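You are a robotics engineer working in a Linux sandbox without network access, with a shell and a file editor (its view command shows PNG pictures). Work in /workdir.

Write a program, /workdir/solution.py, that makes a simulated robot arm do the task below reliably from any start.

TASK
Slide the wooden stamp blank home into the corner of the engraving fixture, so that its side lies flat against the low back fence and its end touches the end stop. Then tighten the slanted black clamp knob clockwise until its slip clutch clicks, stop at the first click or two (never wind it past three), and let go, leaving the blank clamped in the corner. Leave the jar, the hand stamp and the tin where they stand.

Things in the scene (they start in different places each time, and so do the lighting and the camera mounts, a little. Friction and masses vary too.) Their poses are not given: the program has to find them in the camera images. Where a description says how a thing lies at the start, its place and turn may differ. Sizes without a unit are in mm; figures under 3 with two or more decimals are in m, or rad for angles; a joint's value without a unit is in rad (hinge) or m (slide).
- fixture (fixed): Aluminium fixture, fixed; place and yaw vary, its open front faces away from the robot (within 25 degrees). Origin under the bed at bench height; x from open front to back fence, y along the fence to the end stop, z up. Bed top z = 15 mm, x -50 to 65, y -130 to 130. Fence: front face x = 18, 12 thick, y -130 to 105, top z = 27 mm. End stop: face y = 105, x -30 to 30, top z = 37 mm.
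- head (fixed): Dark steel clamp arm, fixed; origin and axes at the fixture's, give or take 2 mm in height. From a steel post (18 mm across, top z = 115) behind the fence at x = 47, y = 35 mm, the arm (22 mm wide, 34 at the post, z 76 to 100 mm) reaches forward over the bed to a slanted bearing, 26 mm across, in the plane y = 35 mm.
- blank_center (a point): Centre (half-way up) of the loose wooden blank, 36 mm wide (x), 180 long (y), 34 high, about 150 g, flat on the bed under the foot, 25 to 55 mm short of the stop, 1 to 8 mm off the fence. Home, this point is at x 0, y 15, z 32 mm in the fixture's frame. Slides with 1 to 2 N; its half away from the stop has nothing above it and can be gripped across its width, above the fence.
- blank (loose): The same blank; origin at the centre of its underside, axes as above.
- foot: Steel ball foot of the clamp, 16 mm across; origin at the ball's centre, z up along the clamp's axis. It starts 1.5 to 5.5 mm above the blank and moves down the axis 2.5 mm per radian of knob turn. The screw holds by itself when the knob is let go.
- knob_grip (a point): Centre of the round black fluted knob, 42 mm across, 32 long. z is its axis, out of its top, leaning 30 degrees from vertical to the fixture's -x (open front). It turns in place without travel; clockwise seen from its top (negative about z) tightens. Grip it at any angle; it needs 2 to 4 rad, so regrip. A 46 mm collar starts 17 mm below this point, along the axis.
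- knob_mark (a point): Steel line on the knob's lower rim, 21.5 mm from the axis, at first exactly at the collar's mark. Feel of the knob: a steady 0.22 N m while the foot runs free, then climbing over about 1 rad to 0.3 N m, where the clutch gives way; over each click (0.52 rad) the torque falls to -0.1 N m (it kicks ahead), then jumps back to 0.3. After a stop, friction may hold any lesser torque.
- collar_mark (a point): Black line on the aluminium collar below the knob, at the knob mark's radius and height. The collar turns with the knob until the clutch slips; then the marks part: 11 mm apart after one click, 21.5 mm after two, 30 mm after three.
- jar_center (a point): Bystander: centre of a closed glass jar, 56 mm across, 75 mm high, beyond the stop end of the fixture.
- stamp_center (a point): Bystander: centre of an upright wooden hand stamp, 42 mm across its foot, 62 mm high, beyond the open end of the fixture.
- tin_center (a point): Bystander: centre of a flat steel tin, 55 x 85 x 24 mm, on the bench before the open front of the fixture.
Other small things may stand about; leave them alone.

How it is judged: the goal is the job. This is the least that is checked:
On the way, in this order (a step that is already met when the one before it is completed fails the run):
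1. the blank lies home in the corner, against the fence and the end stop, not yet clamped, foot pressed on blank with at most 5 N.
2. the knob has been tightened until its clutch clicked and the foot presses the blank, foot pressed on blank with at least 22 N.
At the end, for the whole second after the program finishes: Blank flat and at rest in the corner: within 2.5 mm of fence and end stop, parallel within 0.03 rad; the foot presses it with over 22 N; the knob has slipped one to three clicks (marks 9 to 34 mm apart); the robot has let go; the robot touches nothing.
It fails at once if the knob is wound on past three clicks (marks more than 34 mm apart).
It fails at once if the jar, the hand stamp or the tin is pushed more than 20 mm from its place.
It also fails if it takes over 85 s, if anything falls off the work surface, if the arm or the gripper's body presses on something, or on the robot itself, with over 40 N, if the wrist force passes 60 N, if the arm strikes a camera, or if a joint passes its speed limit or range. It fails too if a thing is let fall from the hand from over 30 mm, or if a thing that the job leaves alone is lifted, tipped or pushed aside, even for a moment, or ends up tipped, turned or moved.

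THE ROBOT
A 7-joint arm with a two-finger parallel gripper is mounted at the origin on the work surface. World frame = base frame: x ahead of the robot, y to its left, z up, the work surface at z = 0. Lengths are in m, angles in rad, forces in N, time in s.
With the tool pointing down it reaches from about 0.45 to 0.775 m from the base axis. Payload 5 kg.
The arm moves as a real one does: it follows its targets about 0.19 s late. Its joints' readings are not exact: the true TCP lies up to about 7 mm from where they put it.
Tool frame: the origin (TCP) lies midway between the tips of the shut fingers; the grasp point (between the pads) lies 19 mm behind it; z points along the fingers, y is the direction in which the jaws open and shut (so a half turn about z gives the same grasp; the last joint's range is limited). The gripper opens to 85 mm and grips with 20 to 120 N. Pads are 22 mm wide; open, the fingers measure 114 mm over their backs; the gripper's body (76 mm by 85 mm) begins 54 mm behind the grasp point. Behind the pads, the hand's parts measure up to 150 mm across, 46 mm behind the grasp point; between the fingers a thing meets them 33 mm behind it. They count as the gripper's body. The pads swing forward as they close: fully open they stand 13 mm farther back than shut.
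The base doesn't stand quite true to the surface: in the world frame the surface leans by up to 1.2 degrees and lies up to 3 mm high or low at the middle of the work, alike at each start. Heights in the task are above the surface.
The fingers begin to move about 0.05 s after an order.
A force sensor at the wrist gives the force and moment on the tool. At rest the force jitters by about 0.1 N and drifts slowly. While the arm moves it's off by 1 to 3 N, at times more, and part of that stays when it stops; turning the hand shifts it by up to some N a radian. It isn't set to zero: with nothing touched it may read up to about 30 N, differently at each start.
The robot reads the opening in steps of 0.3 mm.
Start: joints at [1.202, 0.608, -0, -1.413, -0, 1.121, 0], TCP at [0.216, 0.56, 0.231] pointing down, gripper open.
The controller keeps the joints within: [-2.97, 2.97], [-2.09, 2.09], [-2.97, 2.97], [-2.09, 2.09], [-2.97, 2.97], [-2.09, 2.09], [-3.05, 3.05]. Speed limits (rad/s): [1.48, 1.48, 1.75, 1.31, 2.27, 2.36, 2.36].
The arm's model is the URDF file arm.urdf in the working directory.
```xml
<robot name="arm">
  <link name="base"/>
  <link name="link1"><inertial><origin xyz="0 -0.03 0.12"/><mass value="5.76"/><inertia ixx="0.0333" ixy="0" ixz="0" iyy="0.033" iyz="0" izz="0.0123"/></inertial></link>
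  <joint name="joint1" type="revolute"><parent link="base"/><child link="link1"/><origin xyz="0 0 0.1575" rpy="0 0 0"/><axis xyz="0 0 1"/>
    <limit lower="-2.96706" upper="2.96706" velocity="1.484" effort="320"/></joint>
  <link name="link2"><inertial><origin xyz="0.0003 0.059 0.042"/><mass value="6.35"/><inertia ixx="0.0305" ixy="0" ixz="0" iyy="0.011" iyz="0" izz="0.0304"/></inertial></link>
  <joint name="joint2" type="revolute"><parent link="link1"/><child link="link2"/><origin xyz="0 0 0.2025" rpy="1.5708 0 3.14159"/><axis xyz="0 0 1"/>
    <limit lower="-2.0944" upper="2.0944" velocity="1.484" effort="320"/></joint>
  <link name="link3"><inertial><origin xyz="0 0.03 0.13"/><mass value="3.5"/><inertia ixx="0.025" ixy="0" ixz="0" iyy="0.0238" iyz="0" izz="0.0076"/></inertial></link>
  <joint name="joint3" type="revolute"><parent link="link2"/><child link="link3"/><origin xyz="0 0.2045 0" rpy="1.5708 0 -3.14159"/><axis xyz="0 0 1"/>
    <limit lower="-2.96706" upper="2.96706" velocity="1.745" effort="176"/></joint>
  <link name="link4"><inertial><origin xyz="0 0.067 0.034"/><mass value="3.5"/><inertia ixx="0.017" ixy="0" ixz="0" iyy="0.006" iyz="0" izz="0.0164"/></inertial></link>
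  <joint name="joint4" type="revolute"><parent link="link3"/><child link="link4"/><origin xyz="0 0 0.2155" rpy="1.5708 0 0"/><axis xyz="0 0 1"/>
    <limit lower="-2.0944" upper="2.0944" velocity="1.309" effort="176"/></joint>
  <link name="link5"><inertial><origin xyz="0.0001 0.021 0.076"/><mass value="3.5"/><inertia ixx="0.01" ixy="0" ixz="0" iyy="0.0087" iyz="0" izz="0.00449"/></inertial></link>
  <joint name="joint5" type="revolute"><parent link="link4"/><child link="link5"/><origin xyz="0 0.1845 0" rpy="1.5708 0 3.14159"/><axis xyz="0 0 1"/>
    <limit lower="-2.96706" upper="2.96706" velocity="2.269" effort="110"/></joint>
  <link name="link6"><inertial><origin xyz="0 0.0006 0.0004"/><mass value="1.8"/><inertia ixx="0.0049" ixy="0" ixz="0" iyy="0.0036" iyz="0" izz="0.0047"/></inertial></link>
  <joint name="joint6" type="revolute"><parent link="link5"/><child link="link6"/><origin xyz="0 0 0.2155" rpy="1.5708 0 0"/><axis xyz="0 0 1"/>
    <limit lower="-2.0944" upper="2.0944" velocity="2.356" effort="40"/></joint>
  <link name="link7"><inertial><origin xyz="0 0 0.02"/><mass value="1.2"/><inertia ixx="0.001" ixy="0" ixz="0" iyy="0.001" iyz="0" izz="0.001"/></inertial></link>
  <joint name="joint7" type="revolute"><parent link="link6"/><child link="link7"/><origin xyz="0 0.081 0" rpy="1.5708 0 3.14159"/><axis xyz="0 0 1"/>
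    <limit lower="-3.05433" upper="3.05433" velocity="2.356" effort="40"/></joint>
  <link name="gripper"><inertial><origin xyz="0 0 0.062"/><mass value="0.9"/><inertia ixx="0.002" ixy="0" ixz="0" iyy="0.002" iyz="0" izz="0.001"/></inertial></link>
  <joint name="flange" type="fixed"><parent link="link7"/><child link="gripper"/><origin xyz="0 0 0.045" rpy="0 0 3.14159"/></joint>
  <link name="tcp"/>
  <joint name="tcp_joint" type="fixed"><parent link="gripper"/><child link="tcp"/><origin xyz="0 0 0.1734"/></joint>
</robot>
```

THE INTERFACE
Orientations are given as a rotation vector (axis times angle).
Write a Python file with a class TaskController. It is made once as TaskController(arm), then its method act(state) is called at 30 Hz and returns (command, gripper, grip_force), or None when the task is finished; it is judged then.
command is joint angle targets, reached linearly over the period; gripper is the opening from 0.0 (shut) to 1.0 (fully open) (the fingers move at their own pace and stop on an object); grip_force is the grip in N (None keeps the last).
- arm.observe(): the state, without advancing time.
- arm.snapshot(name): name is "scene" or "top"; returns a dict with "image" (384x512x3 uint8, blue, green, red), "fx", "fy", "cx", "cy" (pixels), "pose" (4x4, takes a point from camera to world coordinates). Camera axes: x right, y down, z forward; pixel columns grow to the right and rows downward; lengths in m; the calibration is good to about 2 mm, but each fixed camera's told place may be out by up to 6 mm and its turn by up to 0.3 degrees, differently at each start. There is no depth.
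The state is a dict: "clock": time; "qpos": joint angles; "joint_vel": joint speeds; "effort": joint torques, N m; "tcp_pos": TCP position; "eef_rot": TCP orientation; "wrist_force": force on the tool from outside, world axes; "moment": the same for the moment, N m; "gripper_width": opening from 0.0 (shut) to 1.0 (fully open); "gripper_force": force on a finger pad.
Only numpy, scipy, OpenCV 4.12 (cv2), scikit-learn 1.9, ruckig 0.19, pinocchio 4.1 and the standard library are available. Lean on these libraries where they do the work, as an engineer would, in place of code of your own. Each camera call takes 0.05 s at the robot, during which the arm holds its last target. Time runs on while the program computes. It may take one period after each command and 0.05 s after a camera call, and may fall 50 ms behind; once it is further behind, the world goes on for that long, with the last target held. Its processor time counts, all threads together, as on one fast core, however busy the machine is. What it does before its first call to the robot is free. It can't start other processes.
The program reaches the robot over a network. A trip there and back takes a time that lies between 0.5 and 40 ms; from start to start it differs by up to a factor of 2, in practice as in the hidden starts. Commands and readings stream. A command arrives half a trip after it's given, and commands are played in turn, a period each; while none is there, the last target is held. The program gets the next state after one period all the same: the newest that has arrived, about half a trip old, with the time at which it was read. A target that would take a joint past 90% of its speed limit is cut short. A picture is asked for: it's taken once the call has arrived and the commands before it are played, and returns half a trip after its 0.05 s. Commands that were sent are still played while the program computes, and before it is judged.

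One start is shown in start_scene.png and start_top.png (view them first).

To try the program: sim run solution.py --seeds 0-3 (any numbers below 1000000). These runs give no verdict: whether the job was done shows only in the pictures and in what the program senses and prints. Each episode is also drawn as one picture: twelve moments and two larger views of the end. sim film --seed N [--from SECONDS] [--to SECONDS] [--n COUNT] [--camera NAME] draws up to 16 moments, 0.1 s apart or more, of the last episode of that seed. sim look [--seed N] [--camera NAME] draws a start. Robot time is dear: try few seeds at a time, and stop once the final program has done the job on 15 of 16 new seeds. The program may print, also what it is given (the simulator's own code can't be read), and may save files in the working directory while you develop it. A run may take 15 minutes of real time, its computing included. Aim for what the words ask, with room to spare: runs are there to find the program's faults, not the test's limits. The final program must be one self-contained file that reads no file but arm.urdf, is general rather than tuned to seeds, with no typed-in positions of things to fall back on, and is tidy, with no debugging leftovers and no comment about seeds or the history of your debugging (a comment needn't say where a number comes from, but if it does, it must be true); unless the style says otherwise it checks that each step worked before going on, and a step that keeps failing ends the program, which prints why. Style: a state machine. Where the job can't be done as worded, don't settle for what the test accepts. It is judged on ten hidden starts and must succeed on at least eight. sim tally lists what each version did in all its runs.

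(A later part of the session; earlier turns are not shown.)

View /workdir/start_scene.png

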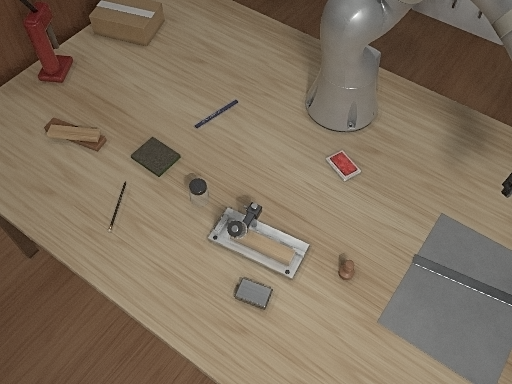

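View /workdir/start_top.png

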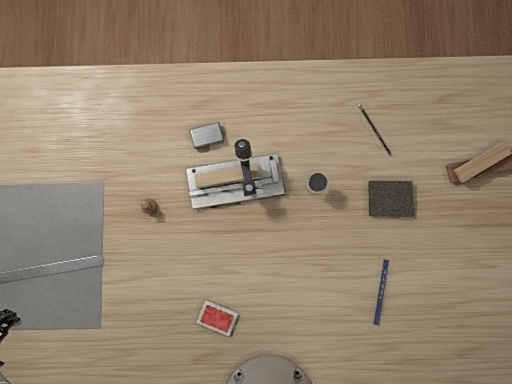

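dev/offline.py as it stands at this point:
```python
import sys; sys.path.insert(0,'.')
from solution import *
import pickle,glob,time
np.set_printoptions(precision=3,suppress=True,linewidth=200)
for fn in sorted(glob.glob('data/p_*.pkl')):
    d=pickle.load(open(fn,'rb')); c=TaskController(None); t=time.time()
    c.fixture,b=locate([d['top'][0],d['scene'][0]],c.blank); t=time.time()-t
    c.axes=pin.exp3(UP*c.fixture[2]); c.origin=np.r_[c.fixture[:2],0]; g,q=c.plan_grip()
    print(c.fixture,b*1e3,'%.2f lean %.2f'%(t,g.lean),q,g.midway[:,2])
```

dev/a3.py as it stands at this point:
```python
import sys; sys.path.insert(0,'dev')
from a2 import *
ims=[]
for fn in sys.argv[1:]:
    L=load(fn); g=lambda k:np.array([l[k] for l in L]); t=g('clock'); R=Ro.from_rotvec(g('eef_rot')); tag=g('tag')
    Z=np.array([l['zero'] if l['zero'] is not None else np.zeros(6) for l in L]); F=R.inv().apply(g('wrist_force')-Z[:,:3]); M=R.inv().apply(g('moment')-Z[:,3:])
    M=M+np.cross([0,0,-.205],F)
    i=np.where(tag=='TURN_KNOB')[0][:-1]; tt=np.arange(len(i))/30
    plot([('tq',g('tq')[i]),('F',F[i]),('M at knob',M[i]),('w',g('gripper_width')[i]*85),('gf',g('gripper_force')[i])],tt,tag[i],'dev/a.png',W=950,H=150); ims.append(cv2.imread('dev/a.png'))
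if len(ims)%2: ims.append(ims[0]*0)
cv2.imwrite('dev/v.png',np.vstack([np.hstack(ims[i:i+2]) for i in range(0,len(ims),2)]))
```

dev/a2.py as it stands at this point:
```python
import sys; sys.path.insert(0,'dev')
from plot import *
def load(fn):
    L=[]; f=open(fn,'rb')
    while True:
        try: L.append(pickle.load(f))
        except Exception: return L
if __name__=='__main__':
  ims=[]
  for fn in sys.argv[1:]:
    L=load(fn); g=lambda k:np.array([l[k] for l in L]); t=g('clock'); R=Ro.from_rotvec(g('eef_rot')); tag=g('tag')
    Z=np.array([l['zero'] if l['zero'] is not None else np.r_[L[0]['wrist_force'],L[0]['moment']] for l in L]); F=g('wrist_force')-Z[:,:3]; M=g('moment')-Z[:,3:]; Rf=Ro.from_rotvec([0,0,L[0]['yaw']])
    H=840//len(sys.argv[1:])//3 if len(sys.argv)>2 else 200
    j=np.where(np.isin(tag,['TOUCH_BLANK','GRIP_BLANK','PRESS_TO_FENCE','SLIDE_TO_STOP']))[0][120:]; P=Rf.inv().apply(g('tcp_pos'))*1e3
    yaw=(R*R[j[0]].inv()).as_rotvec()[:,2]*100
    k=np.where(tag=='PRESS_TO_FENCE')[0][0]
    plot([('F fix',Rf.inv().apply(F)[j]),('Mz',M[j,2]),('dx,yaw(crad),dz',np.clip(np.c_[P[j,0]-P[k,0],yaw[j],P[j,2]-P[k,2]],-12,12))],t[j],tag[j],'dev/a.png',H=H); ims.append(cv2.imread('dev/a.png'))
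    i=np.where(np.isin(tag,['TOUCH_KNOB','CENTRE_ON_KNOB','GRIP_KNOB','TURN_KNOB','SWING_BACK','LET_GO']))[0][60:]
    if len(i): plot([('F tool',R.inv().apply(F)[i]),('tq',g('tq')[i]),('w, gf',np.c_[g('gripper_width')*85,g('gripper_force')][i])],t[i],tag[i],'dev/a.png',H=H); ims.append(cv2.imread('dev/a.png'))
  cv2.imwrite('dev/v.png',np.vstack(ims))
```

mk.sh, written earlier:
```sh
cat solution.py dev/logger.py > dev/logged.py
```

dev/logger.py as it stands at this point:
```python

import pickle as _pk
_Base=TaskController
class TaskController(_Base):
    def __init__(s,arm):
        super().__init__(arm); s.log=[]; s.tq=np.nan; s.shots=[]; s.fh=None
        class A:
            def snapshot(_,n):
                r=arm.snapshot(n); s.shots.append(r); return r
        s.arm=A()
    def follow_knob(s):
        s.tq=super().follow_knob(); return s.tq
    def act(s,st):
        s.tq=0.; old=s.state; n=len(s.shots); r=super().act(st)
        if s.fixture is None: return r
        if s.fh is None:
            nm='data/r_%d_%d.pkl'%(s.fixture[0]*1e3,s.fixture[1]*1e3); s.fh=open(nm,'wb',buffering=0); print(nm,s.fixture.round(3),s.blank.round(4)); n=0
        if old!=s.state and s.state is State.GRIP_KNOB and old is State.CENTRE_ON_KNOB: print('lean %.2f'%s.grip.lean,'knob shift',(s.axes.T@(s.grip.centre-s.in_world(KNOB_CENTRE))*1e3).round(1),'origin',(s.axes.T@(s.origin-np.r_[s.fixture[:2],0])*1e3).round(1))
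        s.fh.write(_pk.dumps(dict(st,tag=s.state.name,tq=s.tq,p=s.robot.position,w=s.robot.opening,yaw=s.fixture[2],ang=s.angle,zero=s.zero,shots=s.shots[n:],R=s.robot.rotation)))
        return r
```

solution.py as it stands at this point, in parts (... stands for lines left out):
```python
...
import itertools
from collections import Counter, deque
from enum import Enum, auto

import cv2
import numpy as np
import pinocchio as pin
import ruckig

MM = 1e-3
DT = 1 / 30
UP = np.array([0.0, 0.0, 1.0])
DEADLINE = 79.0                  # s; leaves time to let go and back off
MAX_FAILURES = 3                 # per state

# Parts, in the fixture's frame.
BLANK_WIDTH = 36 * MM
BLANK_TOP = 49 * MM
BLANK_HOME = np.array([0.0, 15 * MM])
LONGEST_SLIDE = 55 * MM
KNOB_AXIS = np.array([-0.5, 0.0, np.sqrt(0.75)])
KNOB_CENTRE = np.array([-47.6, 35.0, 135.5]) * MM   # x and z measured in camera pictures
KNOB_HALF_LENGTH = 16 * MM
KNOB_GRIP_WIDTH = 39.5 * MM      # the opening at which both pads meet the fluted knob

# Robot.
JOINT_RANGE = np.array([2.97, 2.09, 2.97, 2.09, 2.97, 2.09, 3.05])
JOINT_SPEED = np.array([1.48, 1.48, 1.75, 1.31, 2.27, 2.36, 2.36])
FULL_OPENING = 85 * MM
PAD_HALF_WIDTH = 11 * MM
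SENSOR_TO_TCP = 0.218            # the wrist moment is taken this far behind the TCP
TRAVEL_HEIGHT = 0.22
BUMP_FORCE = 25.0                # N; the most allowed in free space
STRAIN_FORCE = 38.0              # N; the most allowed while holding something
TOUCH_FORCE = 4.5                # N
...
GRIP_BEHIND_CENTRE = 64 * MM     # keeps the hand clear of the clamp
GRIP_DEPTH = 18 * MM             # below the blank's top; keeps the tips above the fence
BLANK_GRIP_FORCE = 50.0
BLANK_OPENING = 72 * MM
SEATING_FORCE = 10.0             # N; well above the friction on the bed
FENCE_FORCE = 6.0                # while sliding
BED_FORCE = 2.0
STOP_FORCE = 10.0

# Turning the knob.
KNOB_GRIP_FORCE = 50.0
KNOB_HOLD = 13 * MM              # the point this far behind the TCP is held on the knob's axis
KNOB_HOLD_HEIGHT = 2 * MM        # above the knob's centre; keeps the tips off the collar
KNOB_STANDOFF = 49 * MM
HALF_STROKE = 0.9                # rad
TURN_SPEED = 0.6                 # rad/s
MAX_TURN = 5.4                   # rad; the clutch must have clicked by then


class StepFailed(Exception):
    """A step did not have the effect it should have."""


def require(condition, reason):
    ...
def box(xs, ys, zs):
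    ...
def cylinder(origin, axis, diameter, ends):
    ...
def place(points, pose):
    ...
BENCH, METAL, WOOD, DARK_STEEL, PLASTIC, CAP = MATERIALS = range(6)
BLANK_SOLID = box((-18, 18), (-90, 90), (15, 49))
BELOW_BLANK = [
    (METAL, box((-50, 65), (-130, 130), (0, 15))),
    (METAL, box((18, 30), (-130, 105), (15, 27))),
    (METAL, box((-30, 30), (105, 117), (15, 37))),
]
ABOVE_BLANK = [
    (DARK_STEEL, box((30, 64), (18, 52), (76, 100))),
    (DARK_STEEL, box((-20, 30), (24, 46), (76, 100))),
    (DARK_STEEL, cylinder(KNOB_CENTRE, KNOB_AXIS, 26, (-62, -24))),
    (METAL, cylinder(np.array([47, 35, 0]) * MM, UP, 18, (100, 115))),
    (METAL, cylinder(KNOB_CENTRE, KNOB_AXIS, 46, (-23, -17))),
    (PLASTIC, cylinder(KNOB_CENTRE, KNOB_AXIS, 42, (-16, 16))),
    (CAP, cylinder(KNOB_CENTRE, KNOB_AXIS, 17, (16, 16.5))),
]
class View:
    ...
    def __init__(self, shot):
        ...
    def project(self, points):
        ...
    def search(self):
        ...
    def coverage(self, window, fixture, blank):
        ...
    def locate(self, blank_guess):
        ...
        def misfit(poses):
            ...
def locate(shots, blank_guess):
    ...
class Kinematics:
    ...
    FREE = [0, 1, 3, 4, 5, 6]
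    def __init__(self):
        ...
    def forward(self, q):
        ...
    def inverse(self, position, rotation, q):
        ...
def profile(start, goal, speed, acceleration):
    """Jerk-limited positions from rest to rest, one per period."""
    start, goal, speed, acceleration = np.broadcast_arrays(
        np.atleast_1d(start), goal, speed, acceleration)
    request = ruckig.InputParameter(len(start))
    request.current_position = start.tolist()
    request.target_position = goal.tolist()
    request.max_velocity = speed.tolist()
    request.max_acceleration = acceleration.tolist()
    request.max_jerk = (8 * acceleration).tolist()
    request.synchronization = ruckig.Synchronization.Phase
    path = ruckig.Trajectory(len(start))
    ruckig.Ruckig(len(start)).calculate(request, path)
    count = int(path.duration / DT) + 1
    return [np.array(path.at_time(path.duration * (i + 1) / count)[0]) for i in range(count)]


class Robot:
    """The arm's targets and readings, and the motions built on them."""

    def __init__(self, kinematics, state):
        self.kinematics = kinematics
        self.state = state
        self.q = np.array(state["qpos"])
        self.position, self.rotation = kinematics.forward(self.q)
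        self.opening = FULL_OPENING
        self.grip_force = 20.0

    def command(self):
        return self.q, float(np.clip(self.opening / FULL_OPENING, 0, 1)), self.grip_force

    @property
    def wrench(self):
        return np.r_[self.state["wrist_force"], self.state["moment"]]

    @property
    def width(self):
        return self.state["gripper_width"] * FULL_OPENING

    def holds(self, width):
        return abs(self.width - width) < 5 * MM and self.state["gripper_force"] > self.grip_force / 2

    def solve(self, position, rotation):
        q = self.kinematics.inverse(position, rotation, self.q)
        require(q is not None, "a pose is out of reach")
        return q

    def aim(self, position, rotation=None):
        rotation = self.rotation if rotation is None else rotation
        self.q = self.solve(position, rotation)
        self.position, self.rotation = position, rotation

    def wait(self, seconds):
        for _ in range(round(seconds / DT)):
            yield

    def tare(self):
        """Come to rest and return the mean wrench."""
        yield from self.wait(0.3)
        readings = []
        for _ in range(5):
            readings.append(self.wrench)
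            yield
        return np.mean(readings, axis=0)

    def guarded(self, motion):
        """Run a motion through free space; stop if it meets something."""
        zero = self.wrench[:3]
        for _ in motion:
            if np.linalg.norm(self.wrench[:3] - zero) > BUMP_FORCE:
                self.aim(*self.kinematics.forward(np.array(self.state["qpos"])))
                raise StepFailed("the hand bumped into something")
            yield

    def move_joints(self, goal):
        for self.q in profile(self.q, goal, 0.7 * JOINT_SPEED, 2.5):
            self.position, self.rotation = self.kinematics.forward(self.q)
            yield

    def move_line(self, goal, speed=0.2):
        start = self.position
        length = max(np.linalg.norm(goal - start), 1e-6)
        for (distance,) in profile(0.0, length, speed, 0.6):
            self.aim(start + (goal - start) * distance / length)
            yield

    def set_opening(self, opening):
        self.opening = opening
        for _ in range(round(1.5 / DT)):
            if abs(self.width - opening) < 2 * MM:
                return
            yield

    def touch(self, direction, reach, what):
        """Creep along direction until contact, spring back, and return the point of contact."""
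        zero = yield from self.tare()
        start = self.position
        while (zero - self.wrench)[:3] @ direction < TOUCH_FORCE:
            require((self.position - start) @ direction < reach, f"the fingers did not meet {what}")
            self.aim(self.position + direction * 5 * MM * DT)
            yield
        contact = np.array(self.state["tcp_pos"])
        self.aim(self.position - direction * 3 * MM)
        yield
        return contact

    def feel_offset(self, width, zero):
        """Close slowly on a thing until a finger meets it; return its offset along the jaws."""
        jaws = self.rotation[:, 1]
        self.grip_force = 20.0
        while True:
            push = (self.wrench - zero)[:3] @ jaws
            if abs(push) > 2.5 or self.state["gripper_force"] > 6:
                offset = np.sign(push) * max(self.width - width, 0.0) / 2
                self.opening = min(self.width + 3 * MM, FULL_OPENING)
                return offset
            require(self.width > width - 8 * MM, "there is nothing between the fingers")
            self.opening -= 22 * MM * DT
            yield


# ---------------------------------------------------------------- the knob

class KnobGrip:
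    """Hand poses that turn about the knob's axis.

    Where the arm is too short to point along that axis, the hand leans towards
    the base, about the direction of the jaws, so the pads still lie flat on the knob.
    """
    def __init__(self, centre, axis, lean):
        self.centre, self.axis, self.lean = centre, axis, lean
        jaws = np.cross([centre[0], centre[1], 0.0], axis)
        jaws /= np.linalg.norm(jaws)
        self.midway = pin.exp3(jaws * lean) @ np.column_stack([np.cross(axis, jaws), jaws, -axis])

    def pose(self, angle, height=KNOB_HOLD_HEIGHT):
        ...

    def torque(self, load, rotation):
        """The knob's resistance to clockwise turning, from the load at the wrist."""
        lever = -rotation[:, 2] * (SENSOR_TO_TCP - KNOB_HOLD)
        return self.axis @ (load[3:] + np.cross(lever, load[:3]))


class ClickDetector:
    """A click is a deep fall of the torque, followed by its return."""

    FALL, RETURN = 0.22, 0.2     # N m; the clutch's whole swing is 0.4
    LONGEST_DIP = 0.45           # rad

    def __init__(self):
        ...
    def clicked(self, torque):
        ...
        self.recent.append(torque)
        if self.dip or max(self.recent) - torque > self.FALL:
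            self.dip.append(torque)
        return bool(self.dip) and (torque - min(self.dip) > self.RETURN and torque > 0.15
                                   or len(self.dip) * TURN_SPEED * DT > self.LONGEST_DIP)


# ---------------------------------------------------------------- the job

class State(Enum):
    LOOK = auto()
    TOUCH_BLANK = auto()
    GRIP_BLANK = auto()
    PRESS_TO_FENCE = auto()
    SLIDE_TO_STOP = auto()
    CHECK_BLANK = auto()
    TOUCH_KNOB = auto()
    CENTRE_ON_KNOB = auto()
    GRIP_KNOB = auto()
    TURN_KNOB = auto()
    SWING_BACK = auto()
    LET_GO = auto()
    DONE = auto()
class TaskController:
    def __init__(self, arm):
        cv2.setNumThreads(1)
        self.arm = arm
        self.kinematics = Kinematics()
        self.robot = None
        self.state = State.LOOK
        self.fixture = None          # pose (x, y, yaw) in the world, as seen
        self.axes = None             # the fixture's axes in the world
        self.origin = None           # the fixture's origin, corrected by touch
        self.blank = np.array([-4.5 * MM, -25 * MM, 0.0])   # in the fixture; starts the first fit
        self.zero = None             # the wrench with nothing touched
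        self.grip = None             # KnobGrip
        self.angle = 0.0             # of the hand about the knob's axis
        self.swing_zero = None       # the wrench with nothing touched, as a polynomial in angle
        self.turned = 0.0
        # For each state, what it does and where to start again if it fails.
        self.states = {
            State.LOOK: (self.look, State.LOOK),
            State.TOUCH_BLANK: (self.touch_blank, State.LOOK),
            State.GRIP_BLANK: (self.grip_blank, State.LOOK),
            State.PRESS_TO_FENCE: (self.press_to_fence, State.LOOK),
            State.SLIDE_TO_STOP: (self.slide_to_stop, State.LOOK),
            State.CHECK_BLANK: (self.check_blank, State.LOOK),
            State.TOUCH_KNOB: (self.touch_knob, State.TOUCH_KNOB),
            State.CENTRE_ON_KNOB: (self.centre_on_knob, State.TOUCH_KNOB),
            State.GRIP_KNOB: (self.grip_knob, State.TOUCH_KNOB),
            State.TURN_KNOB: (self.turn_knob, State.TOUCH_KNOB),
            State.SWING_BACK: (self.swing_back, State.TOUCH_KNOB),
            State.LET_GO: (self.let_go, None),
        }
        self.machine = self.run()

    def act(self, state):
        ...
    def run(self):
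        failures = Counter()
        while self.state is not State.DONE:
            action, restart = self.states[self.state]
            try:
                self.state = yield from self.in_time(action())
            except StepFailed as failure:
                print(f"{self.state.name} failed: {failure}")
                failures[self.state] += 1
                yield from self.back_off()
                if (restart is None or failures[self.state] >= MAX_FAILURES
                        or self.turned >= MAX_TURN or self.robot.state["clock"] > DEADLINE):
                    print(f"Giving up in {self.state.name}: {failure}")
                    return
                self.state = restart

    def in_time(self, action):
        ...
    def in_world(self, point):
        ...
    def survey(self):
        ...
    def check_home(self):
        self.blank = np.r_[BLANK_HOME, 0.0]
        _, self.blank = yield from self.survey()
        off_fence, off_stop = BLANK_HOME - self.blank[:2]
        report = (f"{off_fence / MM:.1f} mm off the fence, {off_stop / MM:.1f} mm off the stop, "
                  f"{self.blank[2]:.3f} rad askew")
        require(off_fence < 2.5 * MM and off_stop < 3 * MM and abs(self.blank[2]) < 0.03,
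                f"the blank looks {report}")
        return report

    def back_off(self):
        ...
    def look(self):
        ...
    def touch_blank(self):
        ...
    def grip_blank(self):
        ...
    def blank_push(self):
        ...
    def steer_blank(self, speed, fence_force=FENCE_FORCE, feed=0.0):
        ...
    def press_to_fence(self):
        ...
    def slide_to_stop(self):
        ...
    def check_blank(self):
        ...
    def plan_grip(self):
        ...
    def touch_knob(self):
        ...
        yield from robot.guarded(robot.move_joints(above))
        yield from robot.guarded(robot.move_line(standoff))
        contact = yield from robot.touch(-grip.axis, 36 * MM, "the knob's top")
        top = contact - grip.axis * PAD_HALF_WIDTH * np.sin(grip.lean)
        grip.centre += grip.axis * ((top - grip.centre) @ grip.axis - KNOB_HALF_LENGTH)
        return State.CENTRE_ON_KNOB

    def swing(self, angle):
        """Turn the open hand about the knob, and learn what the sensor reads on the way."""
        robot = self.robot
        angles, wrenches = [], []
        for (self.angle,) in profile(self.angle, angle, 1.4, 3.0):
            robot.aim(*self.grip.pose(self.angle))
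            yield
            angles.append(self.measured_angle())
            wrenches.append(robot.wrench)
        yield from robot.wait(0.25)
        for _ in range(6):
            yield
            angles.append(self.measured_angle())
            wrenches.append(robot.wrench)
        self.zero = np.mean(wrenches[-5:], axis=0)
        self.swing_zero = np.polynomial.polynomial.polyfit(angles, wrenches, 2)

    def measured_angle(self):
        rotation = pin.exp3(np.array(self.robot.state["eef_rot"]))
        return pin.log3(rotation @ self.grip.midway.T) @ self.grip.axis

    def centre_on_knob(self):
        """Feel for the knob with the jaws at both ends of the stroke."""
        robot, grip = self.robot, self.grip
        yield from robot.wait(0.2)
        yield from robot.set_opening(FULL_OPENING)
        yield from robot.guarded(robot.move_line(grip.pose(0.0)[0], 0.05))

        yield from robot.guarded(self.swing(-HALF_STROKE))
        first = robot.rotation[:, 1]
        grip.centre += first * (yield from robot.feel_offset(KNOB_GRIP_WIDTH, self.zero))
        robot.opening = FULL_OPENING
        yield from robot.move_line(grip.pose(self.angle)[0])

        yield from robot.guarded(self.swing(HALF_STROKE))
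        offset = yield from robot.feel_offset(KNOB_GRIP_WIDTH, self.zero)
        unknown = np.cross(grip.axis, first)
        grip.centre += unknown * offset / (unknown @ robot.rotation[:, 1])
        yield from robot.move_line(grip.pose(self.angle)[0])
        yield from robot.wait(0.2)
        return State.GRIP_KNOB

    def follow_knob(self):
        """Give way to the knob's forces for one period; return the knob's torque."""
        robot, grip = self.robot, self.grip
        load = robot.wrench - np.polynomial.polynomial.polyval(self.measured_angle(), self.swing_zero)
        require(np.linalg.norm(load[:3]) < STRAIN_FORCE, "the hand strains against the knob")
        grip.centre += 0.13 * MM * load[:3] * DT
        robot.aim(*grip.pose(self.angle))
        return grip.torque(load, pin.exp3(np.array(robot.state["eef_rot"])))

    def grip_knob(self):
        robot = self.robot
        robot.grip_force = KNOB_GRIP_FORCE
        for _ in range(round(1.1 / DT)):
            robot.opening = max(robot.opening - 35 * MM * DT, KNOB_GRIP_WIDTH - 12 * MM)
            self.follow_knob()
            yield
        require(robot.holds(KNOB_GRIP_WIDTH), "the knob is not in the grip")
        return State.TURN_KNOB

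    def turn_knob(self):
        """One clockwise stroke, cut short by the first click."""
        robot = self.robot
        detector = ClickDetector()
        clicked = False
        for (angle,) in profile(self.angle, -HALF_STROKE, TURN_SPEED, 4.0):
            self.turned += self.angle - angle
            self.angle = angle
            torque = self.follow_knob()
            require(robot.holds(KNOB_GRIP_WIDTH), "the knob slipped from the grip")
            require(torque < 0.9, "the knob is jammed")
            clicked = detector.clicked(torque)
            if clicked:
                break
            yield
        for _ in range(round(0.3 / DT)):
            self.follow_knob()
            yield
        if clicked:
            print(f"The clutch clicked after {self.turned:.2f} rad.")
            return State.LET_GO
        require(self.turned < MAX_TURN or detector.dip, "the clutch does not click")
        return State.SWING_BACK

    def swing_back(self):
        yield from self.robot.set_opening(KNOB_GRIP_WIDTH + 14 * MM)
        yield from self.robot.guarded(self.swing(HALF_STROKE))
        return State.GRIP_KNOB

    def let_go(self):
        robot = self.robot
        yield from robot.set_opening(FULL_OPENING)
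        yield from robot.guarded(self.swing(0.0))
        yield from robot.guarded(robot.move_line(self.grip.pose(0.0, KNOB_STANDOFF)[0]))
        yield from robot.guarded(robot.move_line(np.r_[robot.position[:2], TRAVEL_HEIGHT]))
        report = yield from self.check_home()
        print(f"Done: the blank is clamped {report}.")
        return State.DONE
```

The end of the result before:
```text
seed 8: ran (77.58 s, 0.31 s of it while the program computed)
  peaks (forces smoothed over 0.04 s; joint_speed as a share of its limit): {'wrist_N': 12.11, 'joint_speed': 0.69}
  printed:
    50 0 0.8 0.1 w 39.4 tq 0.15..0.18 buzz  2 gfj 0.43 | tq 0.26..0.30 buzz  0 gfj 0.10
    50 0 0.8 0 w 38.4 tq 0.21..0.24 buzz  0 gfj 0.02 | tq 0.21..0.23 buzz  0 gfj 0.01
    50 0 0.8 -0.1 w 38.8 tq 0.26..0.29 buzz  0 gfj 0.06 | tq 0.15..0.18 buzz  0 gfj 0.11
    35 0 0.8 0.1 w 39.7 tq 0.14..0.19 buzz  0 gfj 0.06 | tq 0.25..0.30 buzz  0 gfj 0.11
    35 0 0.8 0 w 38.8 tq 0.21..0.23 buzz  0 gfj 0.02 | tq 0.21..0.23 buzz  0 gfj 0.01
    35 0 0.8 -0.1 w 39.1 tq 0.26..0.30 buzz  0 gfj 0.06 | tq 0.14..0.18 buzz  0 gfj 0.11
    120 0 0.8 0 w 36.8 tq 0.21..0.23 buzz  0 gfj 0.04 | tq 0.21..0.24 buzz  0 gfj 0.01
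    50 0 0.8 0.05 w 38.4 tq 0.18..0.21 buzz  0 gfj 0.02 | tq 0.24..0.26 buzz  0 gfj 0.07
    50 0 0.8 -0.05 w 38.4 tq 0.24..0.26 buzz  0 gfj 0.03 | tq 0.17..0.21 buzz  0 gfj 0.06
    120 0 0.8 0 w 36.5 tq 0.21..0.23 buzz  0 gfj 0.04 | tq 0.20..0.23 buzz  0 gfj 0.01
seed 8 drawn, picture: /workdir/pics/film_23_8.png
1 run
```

```bash
cd /workdir; python3 - <<'E'
s=open('solution.py').read()
def rep(a,b):
    global s
    assert s.count(a)==1,a
    s=s.replace(a,b)
rep('KNOB_GRIP_WIDTH = 39.5 * MM      # the opening at which both pads meet the fluted knob','KNOB_GRIP_WIDTH = 41 * MM        # the opening at which both canted pads meet the knob')
rep('KNOB_GRIP_FORCE = 50.0\n','KNOB_GRIP_FORCE = 60.0\nKNOB_CANT = 0.1                  # rad\n')
rep('KNOB_HOLD_HEIGHT = 2 * MM','KNOB_HOLD_HEIGHT = 3 * MM')
rep('''    the base, about the direction of the jaws, so the pads still lie flat on the knob.
''','''    the base, about the direction of the jaws. The jaws are also canted a little:
    pads parallel to the knob's side can chatter, which trips the clutch too early.
''')
rep('''        self.midway = pin.exp3(jaws * lean) @ np.column_stack([np.cross(axis, jaws), jaws, -axis])
''','''        square = np.column_stack([np.cross(axis, jaws), jaws, -axis])
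        self.midway = square @ pin.rpy.rpyToMatrix(KNOB_CANT, lean, 0.0)
''')
open('solution.py','w').write(s)
E
OMP_NUM_THREADS=1 python3 dev/offline.py | head -3; sh dev/mk.sh; sim run dev/logged.py --seeds 0,8,2,3;python3 dev/a3.py $(ls -t data/r_* | head -4)
```

View /workdir/dev/v.png

```text
[0.54  0.024 3.499] [ -4.437 -40.    -10.068] 0.41 lean 0.00 [ 0.05   1.095  0.    -0.787 -0.053  1.75   0.114] [-0.467 -0.076 -0.881]
[0.655 0.07  2.751] [ -3.925 -13.259 -18.117] 0.44 lean 0.35 [-0.108  1.067  0.    -0.799  0.31   1.457 -0.209] [-0.132  0.32  -0.938]
[0.512 0.011 2.813] [ -6.375 -21.424 -17.569] 0.42 lean 0.00 [-0.169  0.986  0.    -1.028  0.179  1.661 -0.145] [-0.464  0.259 -0.847]
seed 0: ran (47.42 s, 1.34 s of it while the program computed)
  peaks (forces smoothed over 0.04 s; joint_speed as a share of its limit): {'wrist_N': 17.42, 'joint_speed': 0.69}
  printed:
    data/r_654_70.pkl [0.655 0.07  2.75 ] [-0.0039 -0.0131 -0.0163]
    The blank is home: 0.3 mm off the fence, 0.5 mm off the stop, -0.005 rad askew.
    lean 0.35 knob shift [0.7 3.8 3.7] origin [-2.4  0.   2.3]
    The clutch clicked after 1.13 rad.
    Done: the blank is clamped 0.1 mm off the fence, 0.7 mm off the stop, -0.003 rad askew.
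seed 8: ran (58.74 s, 0.83 s of it while the program computed)
  peaks (forces smoothed over 0.04 s; joint_speed as a share of its limit): {'wrist_N': 18.74, 'joint_speed': 0.69}
  printed:
    data/r_496_49.pkl [0.497 0.05  3.361] [-0.0078 -0.0257 -0.017 ]
    The blank is home: 1.0 mm off the fence, -0.3 mm off the stop, -0.007 rad askew.
    lean 0.00 knob shift [-2.1 -0.3  6.4] origin [ 5.3  0.  -0.4]
    The clutch clicked after 2.95 rad.
    Done: the blank is clamped 1.6 mm off the fence, -0.1 mm off the stop, -0.005 rad askew.
seed 2: ran (56.06 s, 1.18 s of it while the program computed)
  peaks (forces smoothed over 0.04 s; joint_speed as a share of its limit): {'wrist_N': 19.03, 'joint_speed': 0.69}
  printed:
    data/r_511_10.pkl [0.512 0.011 2.81 ] [-0.0062 -0.0215 -0.0155]
    The blank is home: 0.4 mm off the fence, 0.7 mm off the stop, -0.003 rad askew.
    lean 0.00 knob shift [-0.7  9.   3.9] origin [2.8 0.  0.6]
    The clutch clicked after 2.43 rad.
    Done: the blank is clamped 0.3 mm off the fence, 0.1 mm off the stop, 0.003 rad askew.
seed 3: ran (57.89 s, 0.85 s of it while the program computed)
  peaks (forces smoothed over 0.04 s; joint_speed as a share of its limit): {'wrist_N': 19.11, 'joint_speed': 0.69}
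  printed:
    data/r_498_12.pkl [0.498 0.013 3.206] [-0.0034 -0.0385 -0.0109]
    The blank is home: 0.7 mm off the fence, -0.1 mm off the stop, -0.011 rad askew.
    lean 0.00 knob shift [-0.8  0.9  6.4] origin [ 2.6 -0.  -0.2]
    The clutch clicked after 3.01 rad.
    Done: the blank is clamped 0.7 mm off the fence, -0.0 mm off the stop, -0.004 rad askew.
seed 0 drawn, picture: /workdir/pics/film_27_0.png
seed 2 drawn, picture: /workdir/pics/film_27_2.png
seed 3 drawn, picture: /workdir/pics/film_27_3.png
seed 8 drawn, picture: /workdir/pics/film_27_8.png
4 run
```

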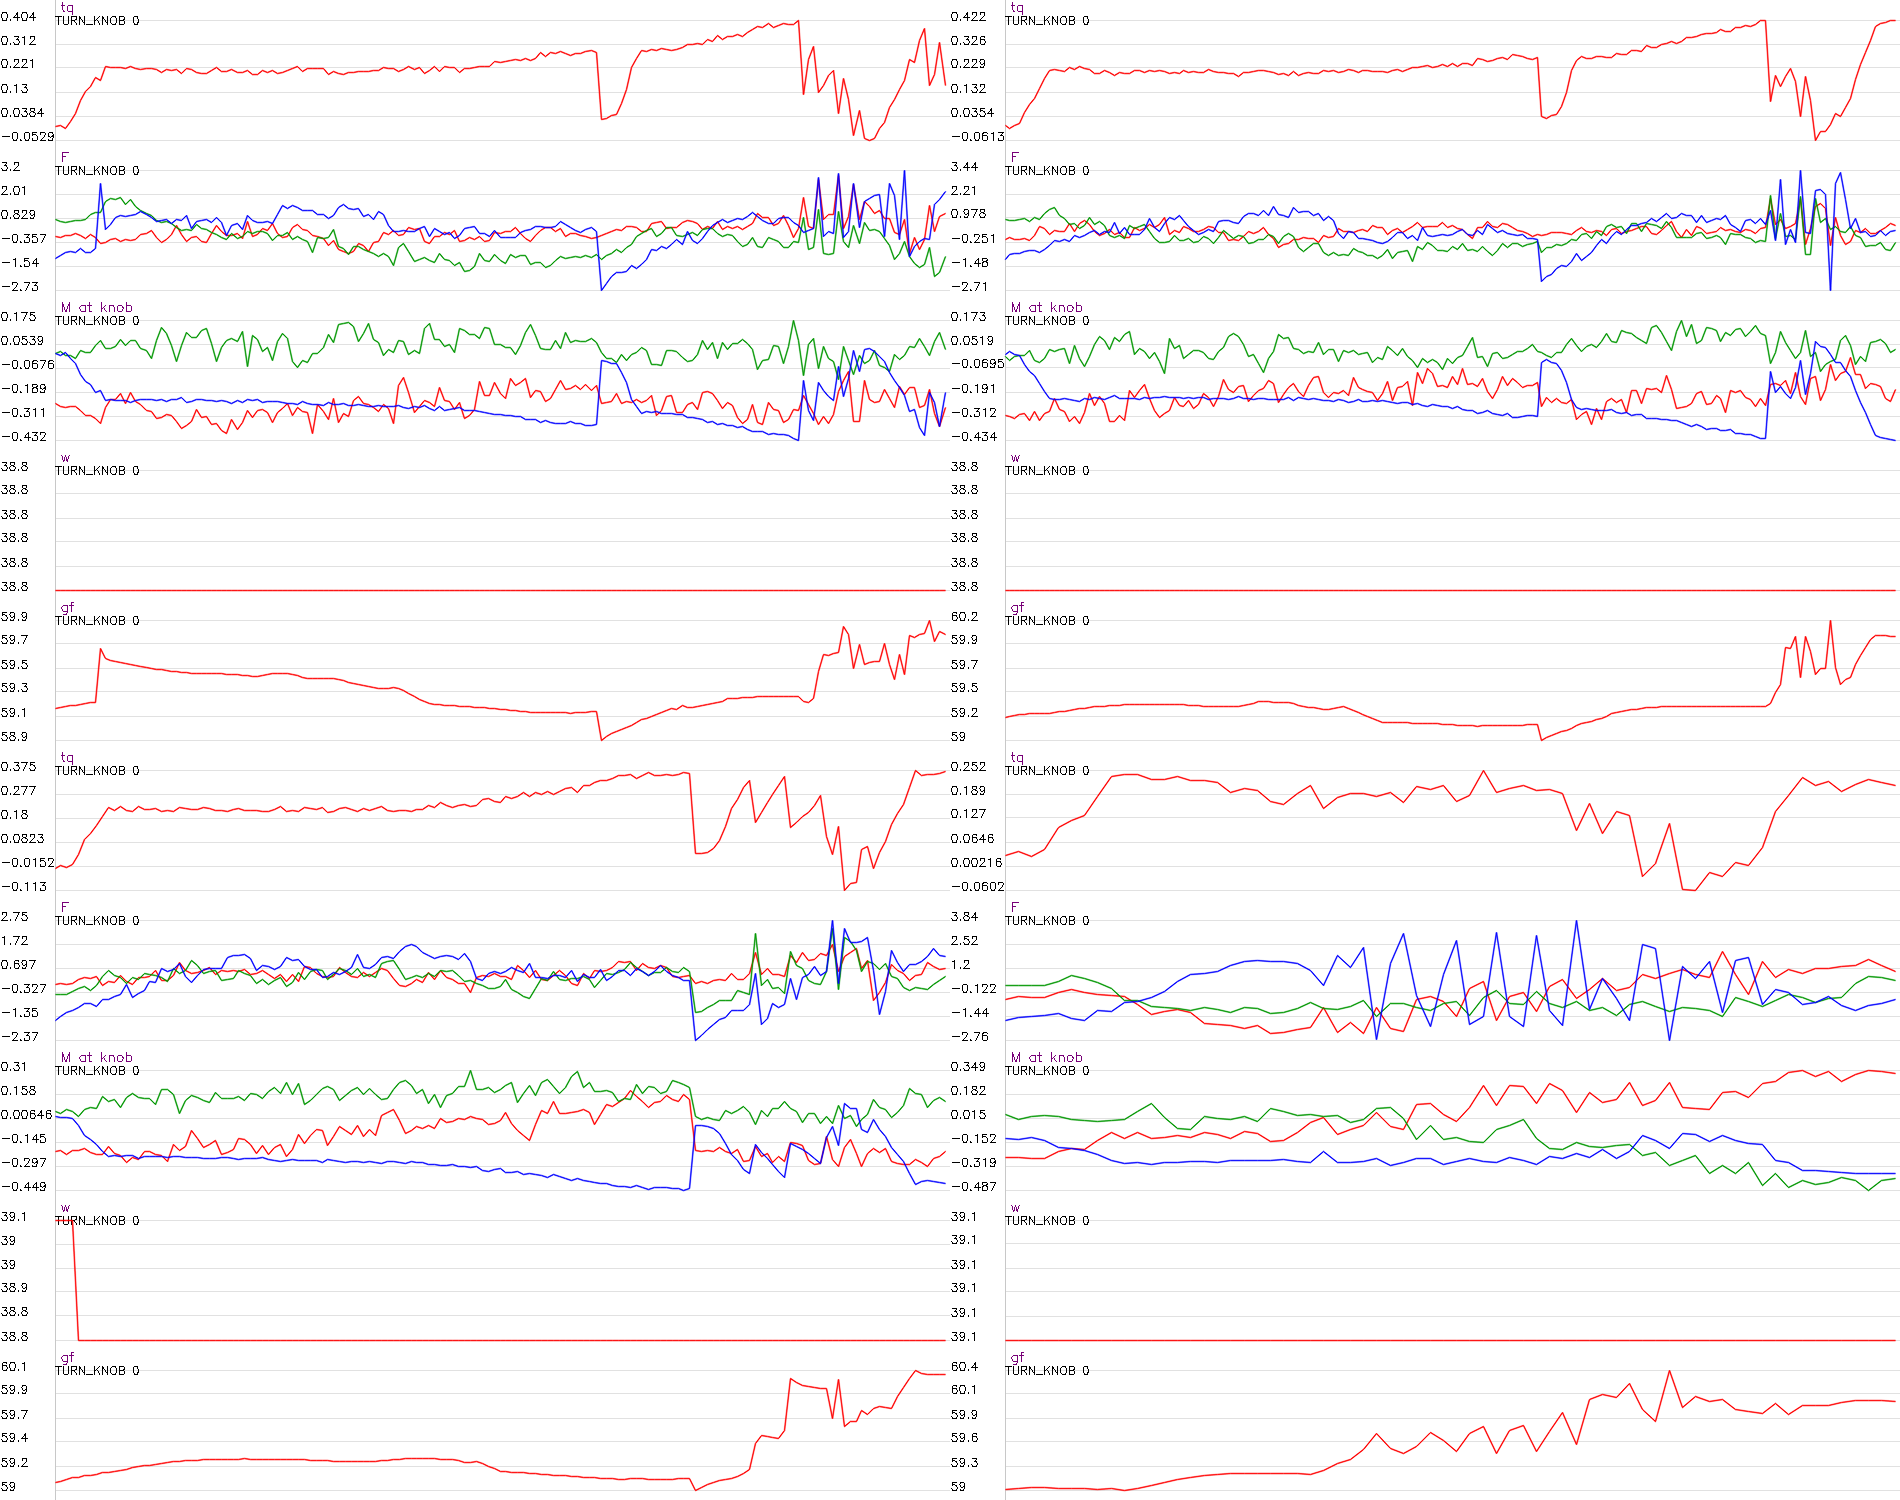

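```bash
cd /workdir; (sed 's/^KNOB_CANT = 0.1 /KNOB_CANT = 0.0 /' solution.py; cat dev/buzz.py; echo "CONDS=[(120,0,.7,0),(120,0,.7,0),(120,0,.7,0),(120,0,.7,.1),(120,0,.7,.1),(120,4,.7,0),(120,-3,.7,0),(50,0,.7,0),(50,0,.7,0)]") > dev/b.py; sim run dev/b.py --seeds 0,8
```

```text
seed 0: ran (72.05 s, 0.38 s of it while the program computed)
  peaks (forces smoothed over 0.04 s; joint_speed as a share of its limit): {'wrist_N': 12.78, 'joint_speed': 0.7}
  printed:
    120 0 0.7 0 w 36.8 tq 0.19..0.24 buzz  0 gfj 0.10 | tq 0.20..0.25 buzz  4 gfj 0.48
    120 0 0.7 0 w 36.8 tq 0.01..0.25 buzz 31 gfj 0.20 | tq 0.18..0.24 buzz  0 gfj 0.04
    120 0 0.7 0 w 36.8 tq 0.19..0.24 buzz  0 gfj 0.08 | tq 0.20..0.24 buzz  0 gfj 0.02
    120 0 0.7 0.1 w 36.8 tq 0.12..0.19 buzz  0 gfj 0.08 | tq 0.25..0.33 buzz  0 gfj 0.19
    120 0 0.7 0.1 w 36.8 tq 0.13..0.18 buzz  0 gfj 0.08 | tq 0.25..0.33 buzz  0 gfj 0.16
    120 4 0.7 0 w 36.1 tq 0.20..0.26 buzz  0 gfj 0.08 | tq 0.20..0.25 buzz  0 gfj 0.03
    120 -3 0.7 0 w 36.8 tq 0.21..0.26 buzz  0 gfj 0.09 | tq 0.20..0.26 buzz  0 gfj 0.04
    50 0 0.7 0 w 38.1 tq 0.21..0.27 buzz  0 gfj 0.07 | tq 0.21..0.26 buzz  0 gfj 0.02
    50 0 0.7 0 w 38.1 tq 0.20..0.26 buzz  0 gfj 0.07 | tq 0.21..0.26 buzz  0 gfj 0.02
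seed 8: ran (72.08 s, 0.31 s of it while the program computed)
  peaks (forces smoothed over 0.04 s; joint_speed as a share of its limit): {'wrist_N': 17.78, 'joint_speed': 0.69}
  printed:
    120 0 0.7 0 w 36.8 tq 0.03..0.24 buzz 25 gfj 0.24 | tq 0.21..0.24 buzz  0 gfj 0.01
    120 0 0.7 0 w 36.8 tq 0.21..0.23 buzz  0 gfj 0.12 | tq 0.21..0.24 buzz  4 gfj 0.29
    120 0 0.7 0 w 36.8 tq 0.21..0.23 buzz  0 gfj 0.04 | tq 0.21..0.23 buzz  0 gfj 0.01
    120 0 0.7 0.1 w 36.8 tq 0.14..0.18 buzz  0 gfj 0.08 | tq 0.26..0.29 buzz  0 gfj 0.13
    120 0 0.7 0.1 w 36.8 tq 0.14..0.18 buzz  0 gfj 0.07 | tq 0.26..0.30 buzz  0 gfj 0.12
    120 4 0.7 0 w 35.8 tq 0.21..0.23 buzz  0 gfj 0.05 | tq 0.21..0.24 buzz  0 gfj 0.01
    120 -3 0.7 0 w 36.5 tq 0.21..0.23 buzz  0 gfj 0.13 | tq 0.21..0.24 buzz  0 gfj 0.01
    50 0 0.7 0 w 38.1 tq 0.21..0.23 buzz  0 gfj 0.02 | tq 0.20..0.24 buzz  0 gfj 0.01
    50 0 0.7 0 w 38.1 tq 0.21..0.23 buzz  0 gfj 0.02 | tq 0.21..0.23 buzz  0 gfj 0.01
seed 0 drawn, picture: /workdir/pics/film_29_0.png
seed 8 drawn, picture: /workdir/pics/film_29_8.png
2 run
```

```bash
cd /workdir; python3 - <<'E'
s=open('solution.py').read()
def rep(a,b):
    global s
    assert s.count(a)==1,a
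    s=s.replace(a,b)
def between(a,b,new):
    global s
    i=s.index(a); j=s.index(b,i); s=s[:i]+new+s[j:]
rep('KNOB_GRIP_WIDTH = 41 * MM        # the opening at which both canted pads meet the knob','KNOB_GRIP_WIDTH = 39.7 * MM      # the opening at which both pads meet the fluted knob')
rep('KNOB_GRIP_FORCE = 60.0\nKNOB_CANT = 0.1                  # rad\n','KNOB_GRIP_FORCE = 50.0\n')
rep('''    the base, about the direction of the jaws. The jaws are also canted a little:
    pads parallel to the knob's side can chatter, which trips the clutch too early.
''','''    the base, about the direction of the jaws, so the pads still lie flat on the knob.
''')
rep('''        square = np.column_stack([np.cross(axis, jaws), jaws, -axis])
        self.midway = square @ pin.rpy.rpyToMatrix(KNOB_CANT, lean, 0.0)
''','''        self.midway = pin.exp3(jaws * lean) @ np.column_stack([np.cross(axis, jaws), jaws, -axis])
''')
rep('''MAX_TURN = 5.4                   # rad; the clutch must have clicked by then
''','''CLICK_ANGLE = 0.52               # rad
TIGHT_TORQUE = 0.28              # N m; the free screw takes 0.22, the clutch holds 0.3
MAX_TURN = 5.6                   # rad; the clutch must have clicked by then
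MAX_CLICKS = 3
MAX_CHATTER_REGRIPS = 4
''')
between('class ClickDetector','# ---------------------------------------------------------------- the job','''class KnobFeel:
    """Reads one stroke's torque and axial force."""

    LOADED, SLACK = 0.16, 0.07   # N m; a click takes the torque below SLACK and back to LOADED
    CHATTER = 3.5                # N; second difference of the axial force

    def __init__(self):
        self.torques = []
        self.thrusts = []
        self.loaded = False
        self.since_slack = None  # rad turned since the clutch gave way

    def add(self, torque, thrust):
        self.torques.append(torque)
        self.thrusts.append(thrust)
        if self.since_slack is not None:
            self.since_slack += TURN_SPEED * DT
        elif self.loaded and self.torque(4) < self.SLACK:
            self.since_slack = 0.0
        self.loaded |= self.torque(4) > self.LOADED

    def torque(self, periods):
        """The mean over the latest periods."""
        return sum(self.torques[-periods:]) / periods

    @property
    def slipping(self):
        return self.since_slack is not None

    @property
    def clicked(self):
        return self.slipping and (self.since_slack > 0.1 and self.torque(4) > self.LOADED
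                                  or self.since_slack > 0.35)

    @property
    def chatters(self):
        return len(self.thrusts) > 2 and abs(np.diff(self.thrusts[-3:], 2)[0]) > self.CHATTER


''')
rep('''        self.swing_zero = None       # the wrench with nothing touched, as a polynomial in angle
        self.turned = 0.0
''','''        self.drift = None            # of that wrench as the hand turns: a polynomial in angle
        self.zero_angle = 0.0        # where self.zero was read
        self.turned = 0.0            # rad, clockwise
        self.peak_torque = 0.0       # the screw holds by itself, so this tells how tight it is
        self.clicks = 0
        self.chatter_regrips = 0
''')
rep('''                if (restart is None or failures[self.state] >= MAX_FAILURES
                        or self.turned >= MAX_TURN or self.robot.state["clock"] > DEADLINE):
''','''                wound_up = self.turned >= MAX_TURN or self.clicks >= MAX_CLICKS
                if (restart is None or wound_up or failures[self.state] >= MAX_FAILURES
                        or self.robot.state["clock"] > DEADLINE):
''')
between('    def swing(self','    def measured_angle','''    def swing(self, angle, learn_drift=False):
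        """Turn the open hand about the knob and zero the force sensor there."""
        robot = self.robot
        angles, wrenches = [], []
        for (self.angle,) in profile(self.angle, angle, 1.4, 3.0):
            robot.aim(*self.grip.pose(self.angle))
            yield
            angles.append(self.measured_angle())
            wrenches.append(robot.wrench)
        self.zero, self.zero_angle = (yield from robot.tare()), angle
        if learn_drift:
            self.drift = polyfit(angles + [angle] * 10, wrenches + [self.zero] * 10, 2)

''')
rep('import ruckig\n','import ruckig\nfrom numpy.polynomial.polynomial import polyfit, polyval\n')
rep('''self.swing(HALF_STROKE))
        offset''','''self.swing(HALF_STROKE, learn_drift=True))
        offset''')
between('    def follow_knob','    def grip_knob','''    def follow_knob(self):
        """Give way to the knob's forces for one period; return its torque and axial force."""
        robot, grip = self.robot, self.grip
        drift = polyval(self.measured_angle(), self.drift) - polyval(self.zero_angle, self.drift)
        load = robot.wrench - self.zero - drift
        require(np.linalg.norm(load[:3]) < STRAIN_FORCE, "the hand strains against the knob")
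        grip.centre += 0.13 * MM * load[:3] * DT
        robot.aim(*grip.pose(self.angle))
        return grip.torque(load, pin.exp3(np.array(robot.state["eef_rot"]))), load[:3] @ grip.axis

    def wind(self, goal):
        """Turn the gripped knob towards goal; yields its torque and axial force each period."""
        for (angle,) in profile(self.angle, goal, TURN_SPEED, 4.0):
            self.turned += self.angle - angle
            self.angle = angle
            yield self.follow_knob()

''')
between('    def turn_knob','    def let_go','''    def turn_knob(self):
        """One clockwise stroke, cut short by a click or by a reason to regrip."""
        feel = KnobFeel()
        stop = -HALF_STROKE
        for torque, thrust in self.wind(stop):
            require(self.robot.holds(KNOB_GRIP_WIDTH), "the knob slipped from the grip")
            require(torque < 0.9, "the knob is jammed")
            feel.add(torque, thrust)
            self.peak_torque = max(self.peak_torque, feel.torque(7))
            tight = self.peak_torque > TIGHT_TORQUE
            if feel.clicked:
                stop = self.measured_angle()
                break
            if not (tight or feel.slipping) and feel.chatters \\
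                    and self.chatter_regrips < MAX_CHATTER_REGRIPS:
                # A chattering grip shakes the clutch loose before the screw is tight.
                print("The grip chatters; taking a new one.")
                self.chatter_regrips += 1
                stop = self.measured_angle() + 0.06
                break
            if tight and not (feel.slipping or feel.chattered) \\
                    and 0 < self.angle + HALF_STROKE - CLICK_ANGLE < 2 * TURN_SPEED * DT:
                # The click is near, and the rest of this stroke is too short for it.
                stop = self.angle
                break
            yield
        for _ in self.wind(stop):
            yield
        for _ in range(round(0.25 / DT)):
            self.follow_knob()
            yield

        if feel.slipping:
            self.clicks += 1
        if feel.clicked:
            print(f"Click {self.clicks} after {self.turned:.2f} rad, at {self.peak_torque:.2f} N m.")
            if tight:
                return State.LET_GO
        require(self.clicks < MAX_CLICKS, "the clutch slips before the screw is tight")
        require(self.turned < MAX_TURN, "the clutch does not click")
        return State.SWING_BACK

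    def swing_back(self):
        """Go to the start of the next stroke, never to the same spot on the knob."""
        start = HALF_STROKE if self.angle < HALF_STROKE - 0.25 else self.angle - 0.11
        yield from self.robot.set_opening(KNOB_GRIP_WIDTH + 14 * MM)
        yield from self.robot.guarded(self.swing(start))
        return State.GRIP_KNOB

''')
rep('''        self.loaded = False
''','''        self.loaded = False
        self.chattered = False
''')
rep('''        self.loaded |= self.torque(4) > self.LOADED
''','''        self.loaded |= self.torque(4) > self.LOADED
        self.chattered |= self.chatters
''')
rep('''        require(off_fence < 2.5 * MM and off_stop < 3 * MM and abs''','''        # Touch has seated the blank; the cameras, good to a mm or two, catch gross errors.
        require(off_fence < 3.5 * MM and off_stop < 3.5 * MM and abs''')
open('solution.py','w').write(s)
l=open('dev/logger.py').read().replace("s.tq=super().follow_knob(); return s.tq","r=super().follow_knob(); s.tq=r[0]; return r"); open('dev/logger.py','w').write(l)
E
cat > dev/a4.py <<'E'
import sys; sys.path.insert(0,'dev')
from a2 import *
ims=[]
for fn in sys.argv[1:]:
    L=load(fn); g=lambda k:np.array([l[k] for l in L]); tag=g('tag'); R=Ro.from_rotvec(g('eef_rot'))
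    i=np.where(tag=='TURN_KNOB')[0]; Fz=R.inv().apply(g('wrist_force')-np.array([l['zero'][:3] if l['zero'] is not None else np.zeros(3) for l in L]))[:,2]
    plot([(fn+' tq, Fz/50-0.2, angle/10',np.c_[g('tq')[i],Fz[i]/50-.2,g('ang')[i]/10])],np.arange(len(i))/30,['']*len(i),'dev/a.png',W=950,H=300); ims.append(cv2.imread('dev/a.png'))
if len(ims)%2: ims.append(ims[0]*0)
cv2.imwrite('dev/v.png',np.vstack([np.hstack(ims[i:i+2]) for i in range(0,len(ims),2)]))
E
sh dev/mk.sh; sim run dev/logged.py --seeds 0,8,9,4 | grep -v drawn;python3 dev/a4.py $(ls -t data/r_* | head -4)
```

View /workdir/dev/v.png

```text
seed 0: ran (63.48 s, 1.27 s of it while the program computed)
  peaks (forces smoothed over 0.04 s; joint_speed as a share of its limit): {'wrist_N': 17.42, 'joint_speed': 0.69}
  printed:
    data/r_654_70.pkl [0.655 0.07  2.75 ] [-0.0039 -0.0131 -0.0163]
    The blank is home: 0.3 mm off the fence, 0.5 mm off the stop, -0.005 rad askew.
    lean 0.25 knob shift [-0.   3.6  4.1] origin [-2.4  0.   2.3]
    The grip chatters; taking a new one.
    Click 1 after 3.28 rad, at 0.38 N m.
    Done: the blank is clamped -0.1 mm off the fence, 0.4 mm off the stop, -0.001 rad askew.
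seed 8: ran (63.04 s, 0.87 s of it while the program computed)
  peaks (forces smoothed over 0.04 s; joint_speed as a share of its limit): {'wrist_N': 18.74, 'joint_speed': 0.68}
  printed:
    data/r_496_49.pkl [0.497 0.05  3.361] [-0.0078 -0.0257 -0.017 ]
    The blank is home: 1.0 mm off the fence, -0.3 mm off the stop, -0.007 rad askew.
    lean 0.00 knob shift [-2.1  0.2  6.1] origin [ 5.3  0.  -0.4]
    The grip chatters; taking a new one.
    Click 1 after 2.85 rad, at 0.40 N m.
    Done: the blank is clamped 1.6 mm off the fence, -0.1 mm off the stop, -0.005 rad askew.
seed 9: ran (63.88 s, 1.18 s of it while the program computed)
  peaks (forces smoothed over 0.04 s; joint_speed as a share of its limit): {'wrist_N': 19.1, 'joint_speed': 0.7}
  printed:
    data/r_604_-25.pkl [ 0.604 -0.026  3.358] [-0.0071 -0.0274 -0.0302]
    The blank is home: 0.3 mm off the fence, -0.3 mm off the stop, -0.000 rad askew.
    lean 0.10 knob shift [-1.3  4.9  6.8] origin [ 6.5 -0.   1.3]
    Click 1 after 3.35 rad, at 0.39 N m.
    Done: the blank is clamped 0.2 mm off the fence, -0.2 mm off the stop, 0.001 rad askew.
seed 4: ran (60.98 s, 1.18 s of it while the program computed)
  peaks (forces smoothed over 0.04 s; joint_speed as a share of its limit): {'wrist_N': 17.89, 'joint_speed': 0.7}
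  printed:
    data/r_550_105.pkl [0.55  0.105 2.801] [-0.0027 -0.0248 -0.0035]
    The blank is home: 0.7 mm off the fence, 0.7 mm off the stop, -0.004 rad askew.
    lean 0.00 knob shift [-0.8  1.5  6.1] origin [-5.6 -0.   0.6]
    Click 1 after 3.41 rad, at 0.40 N m.
    Done: the blank is clamped 0.6 mm off the fence, 0.7 mm off the stop, -0.005 rad askew.
4 run
```

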